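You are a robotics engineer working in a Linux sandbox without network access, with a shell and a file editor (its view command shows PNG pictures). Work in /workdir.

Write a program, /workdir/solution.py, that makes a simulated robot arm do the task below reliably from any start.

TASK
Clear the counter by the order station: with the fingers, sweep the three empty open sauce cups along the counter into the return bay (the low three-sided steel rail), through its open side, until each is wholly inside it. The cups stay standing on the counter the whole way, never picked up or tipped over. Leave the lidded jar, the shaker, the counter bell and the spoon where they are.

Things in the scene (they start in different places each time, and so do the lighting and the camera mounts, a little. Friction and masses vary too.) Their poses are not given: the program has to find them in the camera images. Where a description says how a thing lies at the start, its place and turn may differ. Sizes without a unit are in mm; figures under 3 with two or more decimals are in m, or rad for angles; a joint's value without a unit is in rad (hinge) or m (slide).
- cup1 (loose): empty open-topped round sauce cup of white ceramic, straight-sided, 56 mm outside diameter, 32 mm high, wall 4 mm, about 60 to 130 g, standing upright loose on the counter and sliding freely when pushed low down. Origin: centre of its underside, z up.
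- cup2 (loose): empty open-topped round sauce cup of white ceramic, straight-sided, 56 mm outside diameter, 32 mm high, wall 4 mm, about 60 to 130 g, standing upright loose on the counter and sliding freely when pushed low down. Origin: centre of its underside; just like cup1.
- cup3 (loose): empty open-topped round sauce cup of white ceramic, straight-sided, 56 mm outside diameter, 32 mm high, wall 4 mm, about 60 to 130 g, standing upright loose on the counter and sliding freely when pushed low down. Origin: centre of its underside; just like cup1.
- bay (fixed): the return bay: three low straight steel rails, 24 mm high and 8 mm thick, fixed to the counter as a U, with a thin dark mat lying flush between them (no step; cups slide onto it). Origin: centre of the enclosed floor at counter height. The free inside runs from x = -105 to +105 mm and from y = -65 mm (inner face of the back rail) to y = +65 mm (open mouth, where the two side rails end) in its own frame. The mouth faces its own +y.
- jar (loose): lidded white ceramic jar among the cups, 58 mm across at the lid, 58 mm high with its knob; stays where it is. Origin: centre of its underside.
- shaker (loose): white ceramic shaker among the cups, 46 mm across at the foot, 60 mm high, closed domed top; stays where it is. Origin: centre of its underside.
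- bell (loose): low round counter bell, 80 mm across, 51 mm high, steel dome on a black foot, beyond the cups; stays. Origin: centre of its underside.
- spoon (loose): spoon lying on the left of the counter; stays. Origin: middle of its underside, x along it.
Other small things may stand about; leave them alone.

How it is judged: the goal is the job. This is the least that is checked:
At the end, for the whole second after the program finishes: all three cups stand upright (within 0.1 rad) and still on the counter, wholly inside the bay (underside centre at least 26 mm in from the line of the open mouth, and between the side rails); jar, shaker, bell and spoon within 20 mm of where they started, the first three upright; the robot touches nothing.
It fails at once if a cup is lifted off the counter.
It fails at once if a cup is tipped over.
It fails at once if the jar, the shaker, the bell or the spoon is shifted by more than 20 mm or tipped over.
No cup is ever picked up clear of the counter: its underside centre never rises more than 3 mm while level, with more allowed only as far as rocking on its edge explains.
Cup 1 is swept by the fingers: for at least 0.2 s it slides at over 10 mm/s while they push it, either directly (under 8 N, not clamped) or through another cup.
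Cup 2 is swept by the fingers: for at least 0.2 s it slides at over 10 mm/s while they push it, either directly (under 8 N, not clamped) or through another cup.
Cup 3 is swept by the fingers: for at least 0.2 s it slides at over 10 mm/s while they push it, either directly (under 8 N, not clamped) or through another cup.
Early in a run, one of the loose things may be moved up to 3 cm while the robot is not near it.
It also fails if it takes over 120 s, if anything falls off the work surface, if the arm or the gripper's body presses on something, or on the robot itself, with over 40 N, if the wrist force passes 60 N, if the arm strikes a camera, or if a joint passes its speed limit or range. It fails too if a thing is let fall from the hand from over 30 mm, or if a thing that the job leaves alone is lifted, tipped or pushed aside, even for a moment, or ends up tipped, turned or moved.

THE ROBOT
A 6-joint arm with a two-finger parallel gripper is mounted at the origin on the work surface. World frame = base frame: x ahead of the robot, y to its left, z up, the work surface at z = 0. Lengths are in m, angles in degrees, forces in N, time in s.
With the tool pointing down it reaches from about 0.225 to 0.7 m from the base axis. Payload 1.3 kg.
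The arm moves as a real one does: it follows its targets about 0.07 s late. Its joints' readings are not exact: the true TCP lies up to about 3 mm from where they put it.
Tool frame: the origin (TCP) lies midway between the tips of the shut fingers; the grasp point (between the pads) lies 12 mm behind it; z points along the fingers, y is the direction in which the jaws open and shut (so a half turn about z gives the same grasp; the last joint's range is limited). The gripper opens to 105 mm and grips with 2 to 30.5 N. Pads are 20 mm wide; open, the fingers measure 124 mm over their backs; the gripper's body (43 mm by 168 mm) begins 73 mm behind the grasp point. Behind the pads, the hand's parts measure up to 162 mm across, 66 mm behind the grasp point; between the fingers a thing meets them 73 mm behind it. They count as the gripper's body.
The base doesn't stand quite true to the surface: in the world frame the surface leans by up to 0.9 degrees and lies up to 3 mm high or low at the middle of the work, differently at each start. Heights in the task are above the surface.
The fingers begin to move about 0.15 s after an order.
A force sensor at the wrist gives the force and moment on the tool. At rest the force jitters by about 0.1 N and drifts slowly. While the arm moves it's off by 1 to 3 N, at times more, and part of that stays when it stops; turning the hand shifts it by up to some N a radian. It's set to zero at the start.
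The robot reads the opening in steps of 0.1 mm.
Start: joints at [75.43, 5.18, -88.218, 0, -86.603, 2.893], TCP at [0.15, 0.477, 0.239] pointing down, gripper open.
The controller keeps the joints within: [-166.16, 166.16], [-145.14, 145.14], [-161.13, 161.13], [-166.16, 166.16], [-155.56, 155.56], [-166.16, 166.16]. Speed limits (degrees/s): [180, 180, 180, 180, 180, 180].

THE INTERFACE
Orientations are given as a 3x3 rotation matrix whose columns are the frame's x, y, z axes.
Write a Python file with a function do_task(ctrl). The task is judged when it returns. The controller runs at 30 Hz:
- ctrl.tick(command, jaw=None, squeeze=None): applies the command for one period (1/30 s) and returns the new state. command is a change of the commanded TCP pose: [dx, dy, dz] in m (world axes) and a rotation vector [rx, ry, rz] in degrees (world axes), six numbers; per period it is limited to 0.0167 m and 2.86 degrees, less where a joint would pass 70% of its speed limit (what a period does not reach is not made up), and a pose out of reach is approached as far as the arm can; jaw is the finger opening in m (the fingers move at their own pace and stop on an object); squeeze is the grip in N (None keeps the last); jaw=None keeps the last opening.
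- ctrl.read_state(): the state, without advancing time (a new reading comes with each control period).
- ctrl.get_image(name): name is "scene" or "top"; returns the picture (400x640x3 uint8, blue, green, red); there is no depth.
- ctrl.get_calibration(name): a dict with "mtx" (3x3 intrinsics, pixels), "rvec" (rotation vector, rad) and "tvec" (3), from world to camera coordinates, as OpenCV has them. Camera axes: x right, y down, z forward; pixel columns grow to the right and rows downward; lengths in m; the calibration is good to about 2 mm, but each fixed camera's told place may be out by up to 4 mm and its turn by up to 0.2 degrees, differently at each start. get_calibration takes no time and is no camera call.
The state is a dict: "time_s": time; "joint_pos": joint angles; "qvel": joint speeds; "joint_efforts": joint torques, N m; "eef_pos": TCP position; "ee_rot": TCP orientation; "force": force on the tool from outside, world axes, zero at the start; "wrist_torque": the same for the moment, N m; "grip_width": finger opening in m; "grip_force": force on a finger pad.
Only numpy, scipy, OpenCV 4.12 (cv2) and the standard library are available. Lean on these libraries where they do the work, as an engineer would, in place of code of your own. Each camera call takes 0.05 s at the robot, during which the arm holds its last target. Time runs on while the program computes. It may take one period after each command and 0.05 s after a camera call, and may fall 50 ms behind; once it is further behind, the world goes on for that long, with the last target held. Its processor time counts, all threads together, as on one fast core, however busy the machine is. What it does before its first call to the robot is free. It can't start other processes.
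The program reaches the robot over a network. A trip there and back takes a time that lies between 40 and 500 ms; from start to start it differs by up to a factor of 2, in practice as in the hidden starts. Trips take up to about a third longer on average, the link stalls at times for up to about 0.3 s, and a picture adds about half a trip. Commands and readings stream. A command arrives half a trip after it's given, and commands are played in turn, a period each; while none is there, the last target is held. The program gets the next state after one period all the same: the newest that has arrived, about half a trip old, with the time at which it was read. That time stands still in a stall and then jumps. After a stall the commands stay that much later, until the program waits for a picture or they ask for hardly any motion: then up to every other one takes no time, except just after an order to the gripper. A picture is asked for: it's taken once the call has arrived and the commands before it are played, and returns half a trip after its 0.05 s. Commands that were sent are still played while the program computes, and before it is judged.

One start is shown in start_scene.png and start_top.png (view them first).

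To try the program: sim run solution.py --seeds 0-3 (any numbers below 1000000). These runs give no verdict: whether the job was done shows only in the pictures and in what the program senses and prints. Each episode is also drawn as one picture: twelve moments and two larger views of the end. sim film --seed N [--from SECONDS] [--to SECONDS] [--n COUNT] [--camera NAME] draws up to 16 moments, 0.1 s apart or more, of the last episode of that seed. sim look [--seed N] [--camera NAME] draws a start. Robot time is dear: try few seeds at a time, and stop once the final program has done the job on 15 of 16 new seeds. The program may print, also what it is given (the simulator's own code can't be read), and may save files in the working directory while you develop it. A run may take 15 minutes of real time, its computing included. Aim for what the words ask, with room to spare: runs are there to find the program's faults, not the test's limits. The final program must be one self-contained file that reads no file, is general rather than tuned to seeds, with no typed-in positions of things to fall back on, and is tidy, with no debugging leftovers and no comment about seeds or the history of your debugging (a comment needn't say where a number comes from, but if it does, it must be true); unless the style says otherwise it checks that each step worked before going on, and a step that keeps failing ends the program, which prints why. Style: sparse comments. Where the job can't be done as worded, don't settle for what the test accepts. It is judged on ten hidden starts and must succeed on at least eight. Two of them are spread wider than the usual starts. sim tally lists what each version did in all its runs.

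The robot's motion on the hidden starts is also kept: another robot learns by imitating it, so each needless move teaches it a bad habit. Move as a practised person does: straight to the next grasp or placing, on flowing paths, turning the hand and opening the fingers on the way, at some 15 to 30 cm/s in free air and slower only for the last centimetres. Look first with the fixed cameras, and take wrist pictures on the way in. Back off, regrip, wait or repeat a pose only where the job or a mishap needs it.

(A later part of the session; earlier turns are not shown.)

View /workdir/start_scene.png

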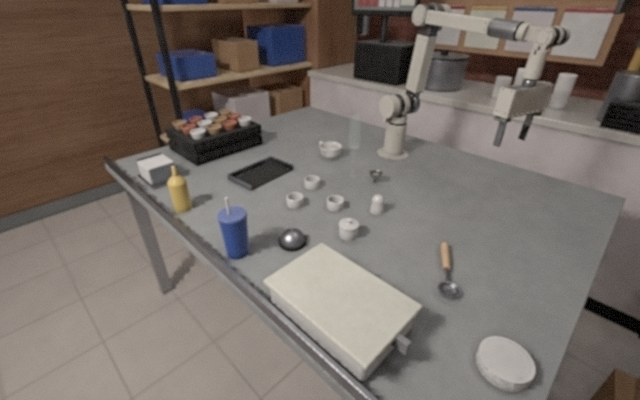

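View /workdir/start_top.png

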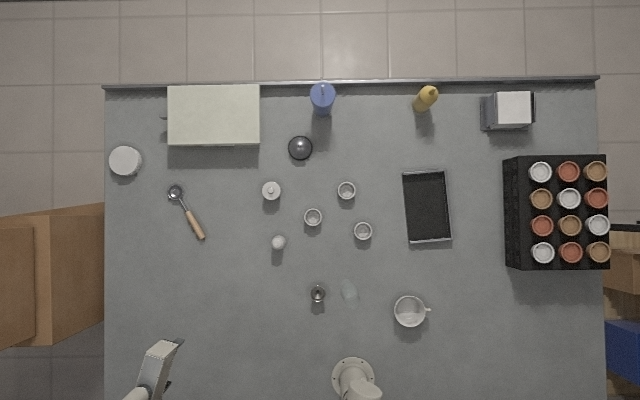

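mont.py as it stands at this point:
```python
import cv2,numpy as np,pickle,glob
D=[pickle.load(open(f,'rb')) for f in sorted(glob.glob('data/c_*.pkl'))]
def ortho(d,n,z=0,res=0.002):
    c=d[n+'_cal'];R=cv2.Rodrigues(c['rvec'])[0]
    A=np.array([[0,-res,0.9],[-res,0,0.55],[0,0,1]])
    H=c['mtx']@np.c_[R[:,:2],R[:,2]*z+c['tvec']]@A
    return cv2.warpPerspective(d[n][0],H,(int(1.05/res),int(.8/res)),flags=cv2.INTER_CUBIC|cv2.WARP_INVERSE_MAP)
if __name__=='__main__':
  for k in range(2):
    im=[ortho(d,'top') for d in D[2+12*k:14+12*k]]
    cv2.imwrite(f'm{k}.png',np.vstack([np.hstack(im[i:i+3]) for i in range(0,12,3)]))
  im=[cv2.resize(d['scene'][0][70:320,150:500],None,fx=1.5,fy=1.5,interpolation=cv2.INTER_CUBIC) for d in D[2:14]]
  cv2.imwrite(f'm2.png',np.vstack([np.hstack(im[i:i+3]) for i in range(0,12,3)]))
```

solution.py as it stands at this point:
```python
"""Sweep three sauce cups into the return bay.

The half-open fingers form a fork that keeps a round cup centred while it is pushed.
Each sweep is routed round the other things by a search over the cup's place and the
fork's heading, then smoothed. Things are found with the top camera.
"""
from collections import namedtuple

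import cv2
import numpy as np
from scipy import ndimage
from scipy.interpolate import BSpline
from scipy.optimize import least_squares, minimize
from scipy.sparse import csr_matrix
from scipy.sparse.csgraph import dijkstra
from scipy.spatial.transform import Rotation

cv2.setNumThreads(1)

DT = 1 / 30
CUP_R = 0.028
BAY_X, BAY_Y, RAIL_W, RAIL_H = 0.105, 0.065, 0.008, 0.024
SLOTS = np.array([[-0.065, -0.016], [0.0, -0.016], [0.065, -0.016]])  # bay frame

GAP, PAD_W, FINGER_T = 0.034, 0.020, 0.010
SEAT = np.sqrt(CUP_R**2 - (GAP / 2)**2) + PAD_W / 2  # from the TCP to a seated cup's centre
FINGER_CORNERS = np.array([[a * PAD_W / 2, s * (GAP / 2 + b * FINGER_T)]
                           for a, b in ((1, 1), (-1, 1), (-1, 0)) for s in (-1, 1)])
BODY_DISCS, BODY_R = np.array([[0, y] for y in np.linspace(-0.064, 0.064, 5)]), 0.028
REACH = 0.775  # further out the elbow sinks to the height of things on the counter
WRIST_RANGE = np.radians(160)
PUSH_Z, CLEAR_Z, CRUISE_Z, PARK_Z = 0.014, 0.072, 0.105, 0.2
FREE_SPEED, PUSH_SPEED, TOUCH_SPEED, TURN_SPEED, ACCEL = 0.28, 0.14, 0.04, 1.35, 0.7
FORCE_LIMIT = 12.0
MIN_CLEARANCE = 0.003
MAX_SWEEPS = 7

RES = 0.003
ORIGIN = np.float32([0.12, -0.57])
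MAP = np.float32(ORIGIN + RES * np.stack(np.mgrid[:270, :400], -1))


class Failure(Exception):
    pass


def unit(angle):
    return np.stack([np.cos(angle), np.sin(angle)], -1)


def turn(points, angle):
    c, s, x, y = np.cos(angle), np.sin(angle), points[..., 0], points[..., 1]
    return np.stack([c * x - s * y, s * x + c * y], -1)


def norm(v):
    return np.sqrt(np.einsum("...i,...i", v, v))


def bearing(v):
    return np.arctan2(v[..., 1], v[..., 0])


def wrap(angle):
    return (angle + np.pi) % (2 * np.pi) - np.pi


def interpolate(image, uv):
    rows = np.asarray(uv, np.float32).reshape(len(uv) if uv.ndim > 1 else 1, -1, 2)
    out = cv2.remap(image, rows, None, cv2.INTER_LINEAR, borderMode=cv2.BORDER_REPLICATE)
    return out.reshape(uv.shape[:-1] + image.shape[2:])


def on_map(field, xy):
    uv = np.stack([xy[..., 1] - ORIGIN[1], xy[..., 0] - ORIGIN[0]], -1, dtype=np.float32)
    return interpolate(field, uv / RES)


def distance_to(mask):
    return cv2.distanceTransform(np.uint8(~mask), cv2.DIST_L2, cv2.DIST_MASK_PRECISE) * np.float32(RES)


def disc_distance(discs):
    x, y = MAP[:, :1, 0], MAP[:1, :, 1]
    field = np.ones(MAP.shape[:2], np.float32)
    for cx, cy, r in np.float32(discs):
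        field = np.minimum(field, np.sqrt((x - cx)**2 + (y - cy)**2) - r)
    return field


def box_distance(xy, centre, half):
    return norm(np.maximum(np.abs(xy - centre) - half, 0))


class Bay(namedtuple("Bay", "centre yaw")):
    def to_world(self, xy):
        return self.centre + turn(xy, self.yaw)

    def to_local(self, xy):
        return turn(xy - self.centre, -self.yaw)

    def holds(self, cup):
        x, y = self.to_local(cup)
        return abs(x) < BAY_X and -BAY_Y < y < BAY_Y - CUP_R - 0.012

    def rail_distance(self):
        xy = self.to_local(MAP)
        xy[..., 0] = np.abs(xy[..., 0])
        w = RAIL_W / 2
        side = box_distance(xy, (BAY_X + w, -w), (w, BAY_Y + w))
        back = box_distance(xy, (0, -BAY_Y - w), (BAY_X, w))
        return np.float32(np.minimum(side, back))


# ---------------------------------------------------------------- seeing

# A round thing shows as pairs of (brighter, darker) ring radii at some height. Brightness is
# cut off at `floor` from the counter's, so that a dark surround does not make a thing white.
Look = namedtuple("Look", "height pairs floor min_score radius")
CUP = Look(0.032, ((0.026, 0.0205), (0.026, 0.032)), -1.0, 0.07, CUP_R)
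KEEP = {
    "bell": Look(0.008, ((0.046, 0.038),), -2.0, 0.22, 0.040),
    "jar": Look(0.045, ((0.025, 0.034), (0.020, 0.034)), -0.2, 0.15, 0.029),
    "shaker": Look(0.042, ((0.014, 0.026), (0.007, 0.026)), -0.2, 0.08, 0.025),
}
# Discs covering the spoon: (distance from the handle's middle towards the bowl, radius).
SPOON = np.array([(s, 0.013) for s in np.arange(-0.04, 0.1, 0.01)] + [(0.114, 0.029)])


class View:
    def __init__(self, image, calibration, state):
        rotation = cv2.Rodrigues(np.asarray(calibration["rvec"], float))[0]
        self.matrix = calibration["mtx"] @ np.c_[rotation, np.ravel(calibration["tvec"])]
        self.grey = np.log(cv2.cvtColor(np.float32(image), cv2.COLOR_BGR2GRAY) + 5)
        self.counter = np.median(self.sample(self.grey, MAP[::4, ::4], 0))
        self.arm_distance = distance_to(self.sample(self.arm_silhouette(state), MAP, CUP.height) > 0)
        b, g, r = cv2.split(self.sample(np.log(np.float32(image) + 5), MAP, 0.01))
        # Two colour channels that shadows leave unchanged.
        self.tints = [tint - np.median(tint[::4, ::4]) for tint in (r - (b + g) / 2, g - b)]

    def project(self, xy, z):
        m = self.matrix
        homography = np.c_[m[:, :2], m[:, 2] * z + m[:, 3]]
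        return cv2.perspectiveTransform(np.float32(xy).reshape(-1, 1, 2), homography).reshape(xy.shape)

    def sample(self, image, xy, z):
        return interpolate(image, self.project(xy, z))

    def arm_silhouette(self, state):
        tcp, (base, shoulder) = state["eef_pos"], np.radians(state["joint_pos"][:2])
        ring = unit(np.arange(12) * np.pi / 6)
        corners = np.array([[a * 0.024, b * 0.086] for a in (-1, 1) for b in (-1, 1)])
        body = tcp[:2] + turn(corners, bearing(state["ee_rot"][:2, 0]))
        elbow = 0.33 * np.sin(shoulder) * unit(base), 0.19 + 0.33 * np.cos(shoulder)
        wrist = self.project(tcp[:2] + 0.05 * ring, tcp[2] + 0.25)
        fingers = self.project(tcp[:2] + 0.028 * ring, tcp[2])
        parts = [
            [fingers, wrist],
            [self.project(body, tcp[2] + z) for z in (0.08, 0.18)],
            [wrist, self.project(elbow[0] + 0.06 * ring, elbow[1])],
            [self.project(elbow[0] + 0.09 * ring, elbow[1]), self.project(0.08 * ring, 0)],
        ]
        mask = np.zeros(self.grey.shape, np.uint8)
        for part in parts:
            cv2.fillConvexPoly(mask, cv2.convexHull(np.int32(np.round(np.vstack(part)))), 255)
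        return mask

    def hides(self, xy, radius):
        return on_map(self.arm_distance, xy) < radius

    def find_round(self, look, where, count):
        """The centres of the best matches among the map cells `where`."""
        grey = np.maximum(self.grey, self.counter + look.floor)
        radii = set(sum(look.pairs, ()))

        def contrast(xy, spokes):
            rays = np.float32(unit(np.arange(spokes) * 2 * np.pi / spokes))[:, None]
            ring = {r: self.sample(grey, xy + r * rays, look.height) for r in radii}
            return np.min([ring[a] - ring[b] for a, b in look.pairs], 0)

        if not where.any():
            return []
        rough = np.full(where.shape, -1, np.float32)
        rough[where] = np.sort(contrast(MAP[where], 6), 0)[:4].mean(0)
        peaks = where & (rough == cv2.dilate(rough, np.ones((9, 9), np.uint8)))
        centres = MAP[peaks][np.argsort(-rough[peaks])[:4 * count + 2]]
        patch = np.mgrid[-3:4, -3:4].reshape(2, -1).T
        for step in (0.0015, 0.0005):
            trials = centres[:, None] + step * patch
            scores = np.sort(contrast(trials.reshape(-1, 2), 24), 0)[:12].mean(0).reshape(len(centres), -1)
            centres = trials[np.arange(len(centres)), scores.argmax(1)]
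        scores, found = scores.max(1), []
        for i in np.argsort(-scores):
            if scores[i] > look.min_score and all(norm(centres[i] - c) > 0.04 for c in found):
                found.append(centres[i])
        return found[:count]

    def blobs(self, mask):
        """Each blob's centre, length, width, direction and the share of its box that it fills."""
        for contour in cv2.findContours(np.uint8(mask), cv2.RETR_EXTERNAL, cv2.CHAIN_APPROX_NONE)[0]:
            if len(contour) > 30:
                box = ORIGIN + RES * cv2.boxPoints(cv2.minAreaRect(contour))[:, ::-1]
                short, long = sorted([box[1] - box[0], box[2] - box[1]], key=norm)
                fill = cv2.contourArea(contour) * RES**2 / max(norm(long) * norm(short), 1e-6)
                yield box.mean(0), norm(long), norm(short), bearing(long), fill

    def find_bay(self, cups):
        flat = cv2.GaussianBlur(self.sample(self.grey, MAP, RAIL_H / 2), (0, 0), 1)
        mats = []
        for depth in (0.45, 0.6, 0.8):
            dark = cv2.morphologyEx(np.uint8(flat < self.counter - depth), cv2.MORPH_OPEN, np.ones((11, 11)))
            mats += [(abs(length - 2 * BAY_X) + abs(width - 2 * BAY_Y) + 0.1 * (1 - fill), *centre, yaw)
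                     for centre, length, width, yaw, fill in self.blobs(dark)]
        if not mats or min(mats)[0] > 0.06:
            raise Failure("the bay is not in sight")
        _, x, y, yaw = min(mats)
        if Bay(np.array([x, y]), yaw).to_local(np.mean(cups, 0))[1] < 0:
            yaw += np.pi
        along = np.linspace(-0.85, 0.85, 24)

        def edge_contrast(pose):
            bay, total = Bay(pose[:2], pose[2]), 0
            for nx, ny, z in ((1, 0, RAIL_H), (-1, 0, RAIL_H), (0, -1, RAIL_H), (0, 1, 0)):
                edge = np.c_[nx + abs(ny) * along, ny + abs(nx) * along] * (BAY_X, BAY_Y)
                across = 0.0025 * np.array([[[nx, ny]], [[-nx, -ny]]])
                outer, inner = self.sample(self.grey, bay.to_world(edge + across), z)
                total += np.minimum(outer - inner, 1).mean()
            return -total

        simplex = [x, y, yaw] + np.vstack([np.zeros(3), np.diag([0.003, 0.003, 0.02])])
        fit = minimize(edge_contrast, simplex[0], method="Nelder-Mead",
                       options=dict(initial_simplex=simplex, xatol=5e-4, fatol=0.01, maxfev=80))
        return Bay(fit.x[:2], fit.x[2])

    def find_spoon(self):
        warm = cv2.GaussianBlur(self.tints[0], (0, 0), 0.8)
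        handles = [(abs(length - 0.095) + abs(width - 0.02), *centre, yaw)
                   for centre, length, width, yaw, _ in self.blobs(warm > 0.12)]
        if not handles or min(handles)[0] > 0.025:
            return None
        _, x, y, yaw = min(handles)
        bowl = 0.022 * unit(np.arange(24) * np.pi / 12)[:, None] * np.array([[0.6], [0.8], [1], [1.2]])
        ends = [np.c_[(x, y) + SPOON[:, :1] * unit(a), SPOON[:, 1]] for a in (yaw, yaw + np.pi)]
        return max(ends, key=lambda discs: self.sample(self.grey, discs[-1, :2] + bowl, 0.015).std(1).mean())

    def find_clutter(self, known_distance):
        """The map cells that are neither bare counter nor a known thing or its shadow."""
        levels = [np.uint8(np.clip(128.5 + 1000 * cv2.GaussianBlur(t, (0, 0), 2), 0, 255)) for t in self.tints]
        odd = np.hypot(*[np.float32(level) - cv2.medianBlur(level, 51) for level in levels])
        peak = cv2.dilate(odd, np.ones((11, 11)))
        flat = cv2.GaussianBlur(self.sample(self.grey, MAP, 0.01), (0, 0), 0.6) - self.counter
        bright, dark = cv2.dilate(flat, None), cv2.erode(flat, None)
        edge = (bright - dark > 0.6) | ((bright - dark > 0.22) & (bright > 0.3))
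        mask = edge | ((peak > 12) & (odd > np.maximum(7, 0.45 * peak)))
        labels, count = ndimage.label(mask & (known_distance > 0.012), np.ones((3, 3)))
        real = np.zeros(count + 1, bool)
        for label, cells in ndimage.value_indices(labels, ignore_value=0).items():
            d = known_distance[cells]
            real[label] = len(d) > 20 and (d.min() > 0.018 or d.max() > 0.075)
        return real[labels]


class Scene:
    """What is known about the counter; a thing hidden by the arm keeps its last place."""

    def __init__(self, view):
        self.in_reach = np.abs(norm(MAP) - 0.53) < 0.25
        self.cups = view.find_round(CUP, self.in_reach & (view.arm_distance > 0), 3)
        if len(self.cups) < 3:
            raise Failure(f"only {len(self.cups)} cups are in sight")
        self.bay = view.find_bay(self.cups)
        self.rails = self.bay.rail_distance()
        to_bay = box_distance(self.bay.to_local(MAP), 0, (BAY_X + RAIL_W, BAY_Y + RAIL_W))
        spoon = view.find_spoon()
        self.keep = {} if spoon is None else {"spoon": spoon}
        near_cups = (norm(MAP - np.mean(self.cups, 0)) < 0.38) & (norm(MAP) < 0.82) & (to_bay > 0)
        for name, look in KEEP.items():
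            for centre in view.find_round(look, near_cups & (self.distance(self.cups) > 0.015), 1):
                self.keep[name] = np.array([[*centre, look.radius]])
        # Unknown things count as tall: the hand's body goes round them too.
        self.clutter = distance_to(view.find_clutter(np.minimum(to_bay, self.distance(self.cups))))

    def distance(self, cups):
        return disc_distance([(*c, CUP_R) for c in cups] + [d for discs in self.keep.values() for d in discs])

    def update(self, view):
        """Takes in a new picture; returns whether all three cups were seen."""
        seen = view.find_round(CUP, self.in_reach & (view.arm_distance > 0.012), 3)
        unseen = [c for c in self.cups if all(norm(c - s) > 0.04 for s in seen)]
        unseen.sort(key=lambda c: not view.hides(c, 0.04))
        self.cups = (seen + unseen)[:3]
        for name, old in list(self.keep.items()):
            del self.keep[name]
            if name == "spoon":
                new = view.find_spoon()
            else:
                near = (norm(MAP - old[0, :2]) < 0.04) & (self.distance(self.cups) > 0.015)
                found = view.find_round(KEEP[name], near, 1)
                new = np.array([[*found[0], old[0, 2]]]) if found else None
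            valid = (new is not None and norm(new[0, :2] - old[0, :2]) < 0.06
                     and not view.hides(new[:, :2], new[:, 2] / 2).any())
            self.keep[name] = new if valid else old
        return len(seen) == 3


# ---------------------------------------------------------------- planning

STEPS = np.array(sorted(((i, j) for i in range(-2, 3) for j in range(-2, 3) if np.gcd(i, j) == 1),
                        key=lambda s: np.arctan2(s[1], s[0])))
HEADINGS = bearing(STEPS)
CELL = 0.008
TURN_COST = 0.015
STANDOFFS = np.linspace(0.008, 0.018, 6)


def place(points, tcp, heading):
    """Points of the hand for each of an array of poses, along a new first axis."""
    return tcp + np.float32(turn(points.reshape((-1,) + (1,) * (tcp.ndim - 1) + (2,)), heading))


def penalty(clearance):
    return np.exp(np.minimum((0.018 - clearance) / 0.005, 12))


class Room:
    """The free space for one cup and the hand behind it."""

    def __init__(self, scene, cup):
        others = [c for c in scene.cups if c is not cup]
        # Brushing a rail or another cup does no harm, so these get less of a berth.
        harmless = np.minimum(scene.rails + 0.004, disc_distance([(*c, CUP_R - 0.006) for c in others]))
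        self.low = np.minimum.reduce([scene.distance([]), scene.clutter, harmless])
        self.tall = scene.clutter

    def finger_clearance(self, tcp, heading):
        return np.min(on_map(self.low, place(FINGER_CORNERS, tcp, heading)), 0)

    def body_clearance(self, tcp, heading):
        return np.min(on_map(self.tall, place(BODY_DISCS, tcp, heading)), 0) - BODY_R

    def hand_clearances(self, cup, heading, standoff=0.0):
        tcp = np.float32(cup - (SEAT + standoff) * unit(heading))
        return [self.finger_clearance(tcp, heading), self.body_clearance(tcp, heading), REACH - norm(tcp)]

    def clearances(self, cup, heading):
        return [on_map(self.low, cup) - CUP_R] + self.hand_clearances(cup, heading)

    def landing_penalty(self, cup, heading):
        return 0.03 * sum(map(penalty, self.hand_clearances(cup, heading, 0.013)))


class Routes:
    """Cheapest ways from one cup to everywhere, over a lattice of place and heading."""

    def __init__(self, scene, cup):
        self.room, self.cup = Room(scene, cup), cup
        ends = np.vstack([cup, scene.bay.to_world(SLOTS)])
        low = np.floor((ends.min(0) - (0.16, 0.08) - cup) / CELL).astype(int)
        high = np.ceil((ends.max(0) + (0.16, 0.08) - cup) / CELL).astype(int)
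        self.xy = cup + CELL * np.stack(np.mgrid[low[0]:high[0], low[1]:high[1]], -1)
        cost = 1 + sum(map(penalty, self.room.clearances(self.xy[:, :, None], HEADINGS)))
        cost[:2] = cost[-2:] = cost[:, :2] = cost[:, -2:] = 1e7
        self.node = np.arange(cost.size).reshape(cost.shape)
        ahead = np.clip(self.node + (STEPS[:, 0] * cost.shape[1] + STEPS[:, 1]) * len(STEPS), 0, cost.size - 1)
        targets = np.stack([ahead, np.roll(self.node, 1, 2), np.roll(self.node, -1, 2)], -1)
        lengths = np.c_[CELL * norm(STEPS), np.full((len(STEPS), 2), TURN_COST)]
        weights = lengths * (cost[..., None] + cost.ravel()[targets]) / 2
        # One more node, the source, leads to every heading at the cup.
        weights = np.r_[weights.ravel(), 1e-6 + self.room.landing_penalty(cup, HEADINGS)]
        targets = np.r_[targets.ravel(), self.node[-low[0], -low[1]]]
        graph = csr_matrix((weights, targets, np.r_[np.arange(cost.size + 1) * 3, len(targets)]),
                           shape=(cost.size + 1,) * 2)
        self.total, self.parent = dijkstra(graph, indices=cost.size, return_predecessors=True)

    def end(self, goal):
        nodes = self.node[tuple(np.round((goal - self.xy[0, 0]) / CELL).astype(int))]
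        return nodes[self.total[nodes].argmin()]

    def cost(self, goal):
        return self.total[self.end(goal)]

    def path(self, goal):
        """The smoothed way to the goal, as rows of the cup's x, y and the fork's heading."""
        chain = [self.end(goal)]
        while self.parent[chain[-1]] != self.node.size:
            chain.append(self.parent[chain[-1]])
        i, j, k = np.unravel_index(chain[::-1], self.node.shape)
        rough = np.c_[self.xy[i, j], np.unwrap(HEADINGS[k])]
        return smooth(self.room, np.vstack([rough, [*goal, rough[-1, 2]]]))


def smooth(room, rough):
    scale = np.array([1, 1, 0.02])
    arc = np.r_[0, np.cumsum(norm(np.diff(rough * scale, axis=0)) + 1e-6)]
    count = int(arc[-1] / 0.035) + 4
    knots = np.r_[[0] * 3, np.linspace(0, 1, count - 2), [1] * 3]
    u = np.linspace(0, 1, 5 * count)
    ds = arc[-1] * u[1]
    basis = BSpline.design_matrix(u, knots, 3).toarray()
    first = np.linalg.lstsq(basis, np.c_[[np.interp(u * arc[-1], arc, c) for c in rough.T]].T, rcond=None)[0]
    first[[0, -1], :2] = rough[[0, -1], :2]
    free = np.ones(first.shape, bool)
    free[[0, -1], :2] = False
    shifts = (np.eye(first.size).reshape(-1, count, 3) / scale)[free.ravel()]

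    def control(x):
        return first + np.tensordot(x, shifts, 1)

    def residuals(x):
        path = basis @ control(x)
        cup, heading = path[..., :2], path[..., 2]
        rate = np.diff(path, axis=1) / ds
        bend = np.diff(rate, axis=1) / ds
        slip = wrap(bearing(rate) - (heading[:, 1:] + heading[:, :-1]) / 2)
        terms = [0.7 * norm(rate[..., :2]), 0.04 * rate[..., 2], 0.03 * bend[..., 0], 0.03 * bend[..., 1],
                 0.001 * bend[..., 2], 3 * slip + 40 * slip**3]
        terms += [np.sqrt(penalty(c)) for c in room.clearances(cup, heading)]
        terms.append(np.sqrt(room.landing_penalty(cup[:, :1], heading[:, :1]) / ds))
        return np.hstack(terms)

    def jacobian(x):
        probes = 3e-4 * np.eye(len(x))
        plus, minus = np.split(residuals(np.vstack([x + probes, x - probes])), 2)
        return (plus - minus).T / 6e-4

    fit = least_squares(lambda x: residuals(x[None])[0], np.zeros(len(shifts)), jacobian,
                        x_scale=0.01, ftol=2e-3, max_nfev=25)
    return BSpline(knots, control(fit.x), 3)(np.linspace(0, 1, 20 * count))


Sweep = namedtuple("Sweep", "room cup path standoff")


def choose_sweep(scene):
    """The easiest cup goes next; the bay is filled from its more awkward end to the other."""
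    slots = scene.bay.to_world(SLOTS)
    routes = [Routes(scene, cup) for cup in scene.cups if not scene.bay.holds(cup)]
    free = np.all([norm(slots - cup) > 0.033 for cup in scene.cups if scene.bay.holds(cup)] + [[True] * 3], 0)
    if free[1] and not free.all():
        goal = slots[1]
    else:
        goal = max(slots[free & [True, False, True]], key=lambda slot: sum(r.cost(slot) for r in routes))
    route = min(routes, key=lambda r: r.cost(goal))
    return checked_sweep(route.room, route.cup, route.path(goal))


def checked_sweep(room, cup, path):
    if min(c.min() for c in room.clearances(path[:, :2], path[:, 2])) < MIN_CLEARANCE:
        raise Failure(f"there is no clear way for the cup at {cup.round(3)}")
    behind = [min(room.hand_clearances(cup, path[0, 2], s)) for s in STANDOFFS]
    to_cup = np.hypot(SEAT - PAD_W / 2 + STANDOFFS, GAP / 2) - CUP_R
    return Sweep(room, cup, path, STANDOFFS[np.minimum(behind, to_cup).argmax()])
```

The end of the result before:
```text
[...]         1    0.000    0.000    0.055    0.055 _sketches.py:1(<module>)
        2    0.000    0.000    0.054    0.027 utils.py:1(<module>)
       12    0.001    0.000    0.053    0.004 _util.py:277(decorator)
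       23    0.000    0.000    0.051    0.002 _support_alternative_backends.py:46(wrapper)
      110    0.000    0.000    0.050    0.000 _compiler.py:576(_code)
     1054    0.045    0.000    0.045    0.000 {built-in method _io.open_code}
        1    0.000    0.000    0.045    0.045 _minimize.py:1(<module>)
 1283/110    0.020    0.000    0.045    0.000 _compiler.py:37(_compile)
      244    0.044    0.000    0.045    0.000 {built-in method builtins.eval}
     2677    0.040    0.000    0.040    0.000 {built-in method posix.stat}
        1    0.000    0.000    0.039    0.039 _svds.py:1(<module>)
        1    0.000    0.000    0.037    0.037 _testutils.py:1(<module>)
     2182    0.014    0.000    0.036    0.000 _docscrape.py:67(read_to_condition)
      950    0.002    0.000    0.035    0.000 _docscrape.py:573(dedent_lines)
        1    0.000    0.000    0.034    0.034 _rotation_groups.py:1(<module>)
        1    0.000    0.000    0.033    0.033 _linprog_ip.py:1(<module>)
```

```bash
cd /workdir; cat > edlib.py <<'E'
class Ed:
    def __init__(s,f): s.f=f; s.s=open(f).read()
    def rep(s,a,b):
        assert s.s.count(a)==1,(s.s.count(a),a); s.s=s.s.replace(a,b)
    def between(s,a,b,new):
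        i=s.s.index(a); j=s.s.index(b,i) if b else len(s.s); s.s=s.s[:i]+new+s.s[j:]
    def save(s): open(s.f,'w').write(s.s)
E
python3 - <<'E'
from edlib import Ed
e=Ed('solution.py')
e.between("def interpolate","def on_map",'''def interpolate(image, uv):
    count = uv.size // 2
    rows = np.zeros((count // 128 + 1, 128, 2), np.float32)  # remap limits the length of a side
    rows.reshape(-1)[:uv.size] = uv.ravel()
    out = cv2.remap(image, rows, None, cv2.INTER_LINEAR, borderMode=cv2.BORDER_REPLICATE)
    return out.reshape(rows.size // 2, -1)[:count].reshape(uv.shape[:-1] + image.shape[2:])


''')
e.save()
E
export OMP_NUM_THREADS=1 OPENBLAS_NUM_THREADS=1; python3 t1.py;  python3 -m cProfile -s tottime t1.py | grep -A25 tottime
```

View /workdir/m0.png

View /workdir/m1.png

```text
0 0.40 4 [0.45 cl=[16, 23, 68, 31] so=18 sl=7] [0.30 cl=[15, 27, 98, 99] so=18 sl=3] [0.20 cl=[14, 18, 50, 99] so=18 sl=4]
1 0.32 4 [0.32 cl=[16, 39, 99, 99] so=18 sl=1] [0.38 cl=[15, 18, 65, 99] so=18 sl=8] [0.40 cl=[14, 18, 99, 99] so=18 sl=3]
2 0.34 4 [0.32 cl=[15, 30, 49, 40] so=18 sl=2] [0.26 cl=[15, 25, 79, 99] so=18 sl=5] [0.25 cl=[14, 18, 50, 99] so=18 sl=3]
3 0.32 4 [0.48 cl=[15, 29, 57, 57] so=18 sl=1] [0.41 cl=[15, 20, 99, 99] so=18 sl=7] [0.42 cl=[14, 18, 62, 99] so=18 sl=4]
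   ncalls  tottime  percall  cumtime  percall filename:lineno(function)
       24    0.874    0.036    2.637    0.110 solution.py:357(__init__)
     2330    0.787    0.000    0.787    0.000 {remap}
     4333    0.431    0.000    0.441    0.000 shape_base.py:380(stack)
     1294    0.346    0.000    1.373    0.001 solution.py:76(on_map)
       72    0.307    0.004    0.322    0.004 _decomp_svd.py:16(svd)
     2330    0.296    0.000    1.135    0.000 solution.py:68(interpolate)
       51    0.251    0.005    0.710    0.014 solution.py:178(contrast)
     2213    0.229    0.000    0.321    0.000 solution.py:51(turn)
       64    0.224    0.004    0.229    0.004 solution.py:85(disc_distance)
     1048    0.154    0.000    0.390    0.000 solution.py:318(place)
  105/102    0.146    0.001    0.155    0.002 {built-in method _imp.create_dynamic}
     2088    0.145    0.000    0.174    0.000 _index_tricks_impl.py:344(__getitem__)
     1071    0.141    0.000    0.141    0.000 {perspectiveTransform}
      531    0.139    0.000    0.139    0.000 {built-in method marshal.loads}
      190    0.135    0.001    1.009    0.005 solution.py:411(residuals)
     5460    0.112    0.000    0.154    0.000 t1.py:9(<lambda>)
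     1185    0.109    0.000    0.109    0.000 {built-in method numpy._core._multiarray_umath.c_einsum}
       63    0.108    0.002    0.108    0.002 {method 'sort' of 'numpy.ndarray' objects}
      524    0.101    0.000    2.031    0.004 solution.py:343(hand_clearances)
     3748    0.088    0.000    0.088    0.000 {method 'reduce' of 'numpy.ufunc' objects}
       17    0.087    0.005    0.933    0.055 solution.py:173(find_round)
     1498    0.079    0.000    0.079    0.000 solution.py:323(penalty)
        5    0.077    0.015    0.149    0.030 solution.py:133(__init__)
       26    0.063    0.002    0.063    0.002 {built-in method _pickle.load}
   105/86    0.060    0.001    0.187    0.002 {built-in method _imp.exec_dynamic}
Traceback (most recent call last):
  File "/workdir/t1.py", line 30, in <module>
    t=time.process_time(); v=View(d['top'][0],d['top_cal'],d['state']); sc=Scene(v); t1=time.process_time()
                                                                           ~~~~~^^^
  File "/workdir/solution.py", line 272, in __init__
    raise Failure(f"only {len(self.cups)} cups are in sight")
solution.Failure: only 2 cups are in sight
Traceback (most recent call last):
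  File "t1.py", line 30, in <module>
    t=time.process_time(); v=View(d['top'][0],d['top_cal'],d['state']); sc=Scene(v); t1=time.process_time()
                                                                           ~~~~~^^^
  File "/workdir/solution.py", line 272, in __init__
    raise Failure(f"only {len(self.cups)} cups are in sight")
solution.Failure: only 2 cups are in sight
```

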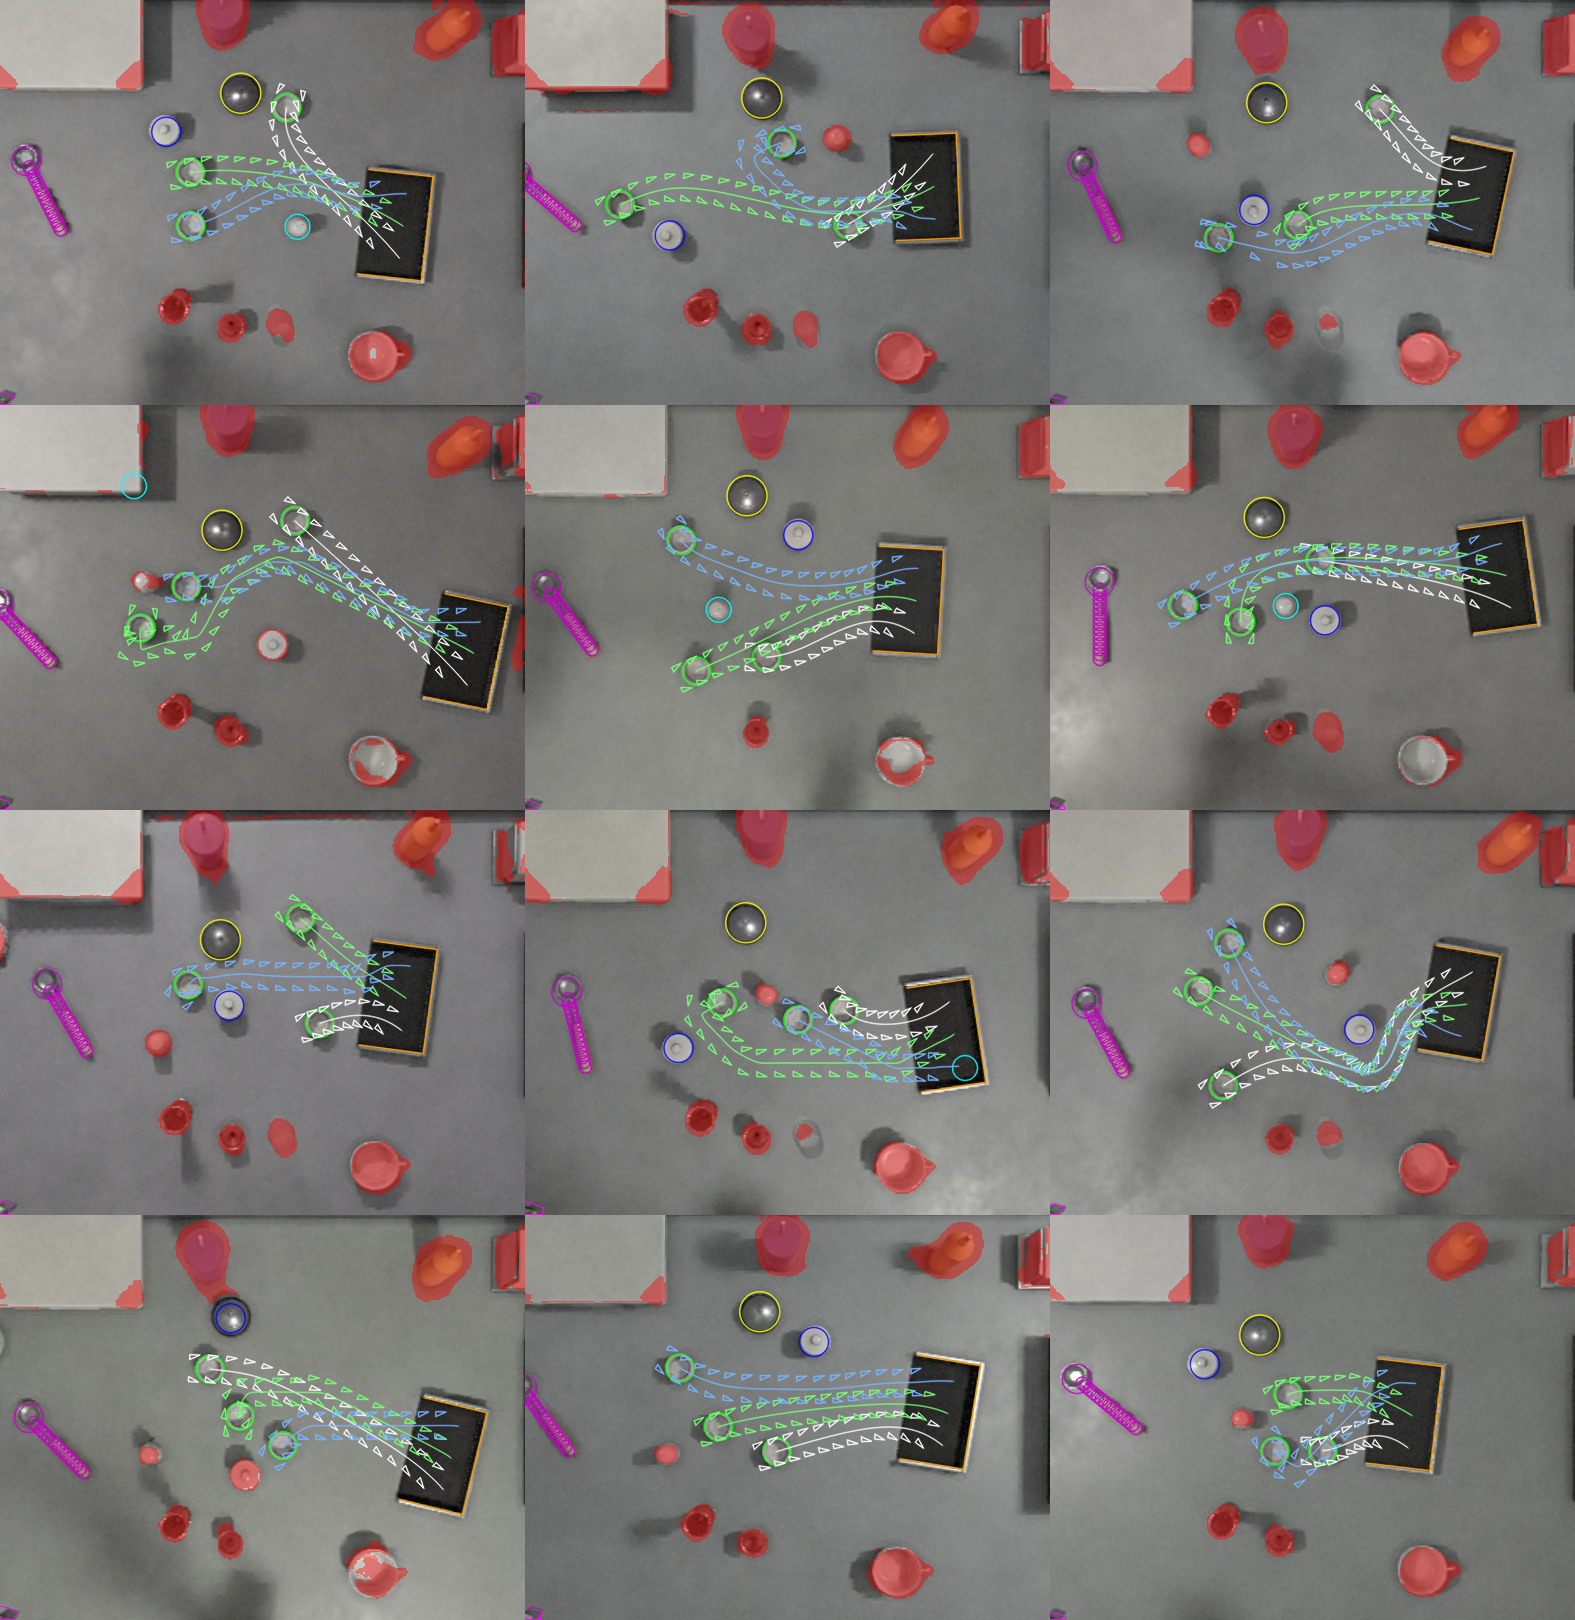

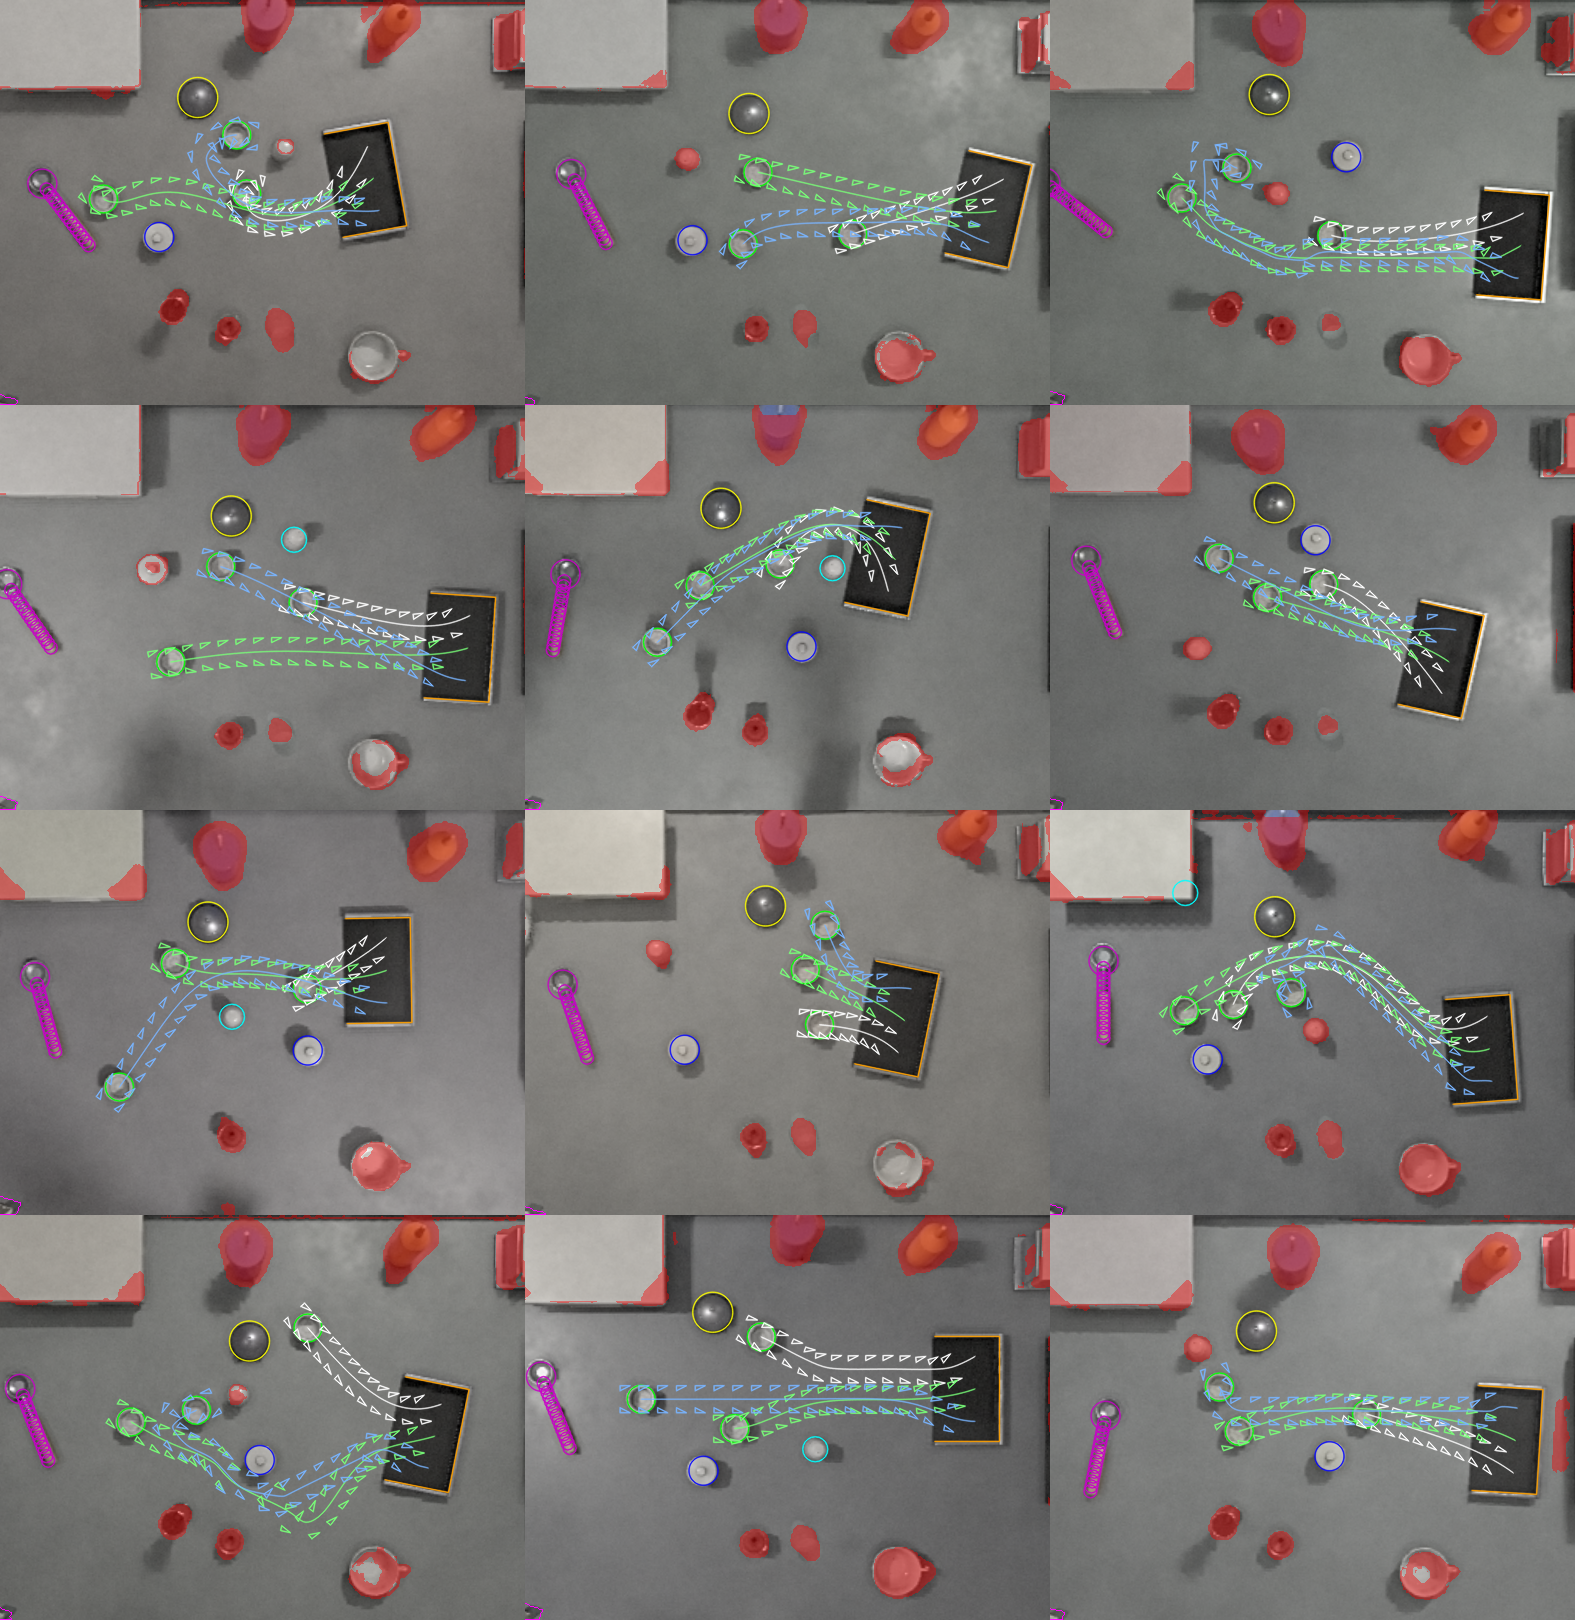

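```bash
cd /workdir; cat > t2.py <<'E'
import sys
src=open('solution.py').read().replace("        return found[:count]\n","        LOG.append((look,sorted([round(float(scores[i]),2) for i in range(len(scores)) if not any(norm(centres[i]-centres[j])<.02 and scores[j]>scores[i] for j in range(len(scores)))],reverse=True)[:count+1], [int(np.argmin(norm(centres-f))) for f in found[:count]]))\n        return found[:count]\n")
LOG=[];exec(src)
import pickle,glob
D=[pickle.load(open(f,'rb')) for f in sorted(glob.glob('data/c_*.pkl'))]
for d in D[2:]+D[:2]:
    LOG.clear()
    try: Scene(View(d['top'][0],d['top_cal'],d['state']))
    except Failure as e: print(e)
    print(*[l[1:] for l in LOG])
E
python3 t2.py
```

```text
([0.2, 0.16, 0.15, -0.03], [0, 2, 1]) ([0.69, 0.01], [0]) ([0.5, 0.02], [0]) ([0.38, 0.04], [0])
([0.22, 0.16, 0.14, -0.03], [1, 0, 2]) ([0.65, 0.02], [0]) ([0.35, -0.0], [0]) ([0.28, 0.07], [0])
([0.14, 0.14, 0.11, -0.0], [0, 1, 2]) ([0.7, 0.01], [0]) ([0.44, 0.16], [0]) ([0.31, 0.04], [0])
([0.26, 0.18, 0.16, -0.06], [0, 1, 2]) ([0.63, 0.07], [0]) ([0.49, 0.0], [0]) ([0.32, 0.06], [0])
only 2 cups are in sight
([0.19, 0.14, 0.06, -0.03], [0, 1])
([0.25, 0.16, 0.15, 0.0], [0, 1, 2]) ([0.64, 0.01], [0]) ([0.47, 0.02], [0]) ([0.38, 0.04], [0])
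([0.19, 0.14, 0.13, -0.01], [1, 2, 0]) ([0.58, 0.06], [0]) ([0.42, 0.02], [0]) ([0.31, 0.06], [0])
([0.2, 0.15, 0.15, 0.01], [0, 2, 1]) ([0.68, 0.02], [0]) ([0.46, 0.21], [0]) ([0.35, 0.05], [0])
([0.18, 0.16, 0.14, -0.02], [0, 2, 1]) ([0.63, 0.05], [0]) ([0.42, 0.01], [0]) ([0.31, 0.04], [0])
([0.19, 0.13, 0.11, -0.01], [0, 2, 1]) ([0.73, 0.01], [0]) ([0.35, 0.15], [0]) ([0.34, 0.03], [0])
([0.21, 0.21, 0.13, -0.01], [0, 2, 1]) ([0.69, 0.02], [0]) ([0.39, 0.01], [0]) ([0.38, 0.03], [0])
([0.2, 0.14, 0.13, -0.03], [0, 2, 1]) ([0.51, 0.04], [0]) ([0.35, 0.04], [0]) ([0.22, 0.08], [0])
([0.23, 0.13, 0.12, -0.01], [0, 1, 2]) ([0.65, 0.03], [0]) ([0.49, 0.02], [0]) ([0.28, 0.05], [0])
([0.19, 0.14, 0.11, 0.0], [0, 1, 2]) ([0.46, 0.06], [0]) ([0.48, 0.06], [0]) ([0.33, 0.04], [0])
([0.23, 0.21, 0.09, 0.0], [1, 0, 2]) ([0.67, 0.01], [0]) ([0.4, 0.01], [0]) ([0.3, 0.04], [0])
([0.22, 0.18, 0.11, -0.02], [0, 1, 2]) ([0.58, 0.02], [0]) ([0.38, -0.02], [0]) ([0.37, 0.04], [0])
([0.2, 0.19, 0.13, -0.01], [0, 2, 1]) ([0.65, 0.07], [0]) ([0.5, 0.01], [0]) ([0.43, 0.03], [0])
([0.22, 0.14, 0.11, -0.01], [0, 2, 1]) ([0.48, 0.01], [0]) ([0.47, 0.0], [0]) ([0.42, 0.02], [0])
([0.22, 0.18, 0.15, -0.03], [2, 0, 1]) ([0.65, 0.01], [0]) ([0.41, -0.0], [0]) ([0.34, 0.05], [0])
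([0.19, 0.15, 0.13, -0.02], [2, 0, 1]) ([0.5, 0.09], [0]) ([0.37, 0.02], [0]) ([0.24, 0.06], [0])
([0.22, 0.17, 0.17, -0.03], [2, 0, 1]) ([0.5, 0.04], [0]) ([0.48, 0.01], [0]) ([0.38, 0.08], [0])
([0.18, 0.16, 0.12, -0.01], [0, 1, 2]) ([0.68, 0.08], [0]) ([0.46, 0.01], [0]) ([0.3, 0.04], [0])
([0.18, 0.17, 0.14, -0.01], [0, 1, 2]) ([0.46, 0.06], [0]) ([0.51, 0.01], [0]) ([0.45, 0.07], [0])
([0.2, 0.17, 0.13, -0.01], [1, 0, 2]) ([0.38, 0.04], [0]) ([0.41, -0.0], [0]) ([0.28, 0.03], [0])
([0.2, 0.2, 0.1, -0.01], [1, 0, 2]) ([0.58, 0.04], [0]) ([0.48, 0.01], [0]) ([0.47, 0.04], [0])
([0.18, 0.18, 0.15, -0.04], [0, 1, 2]) ([0.66, 0.04], [0]) ([0.39, 0.03], [0]) ([0.36, 0.04], [0])
```

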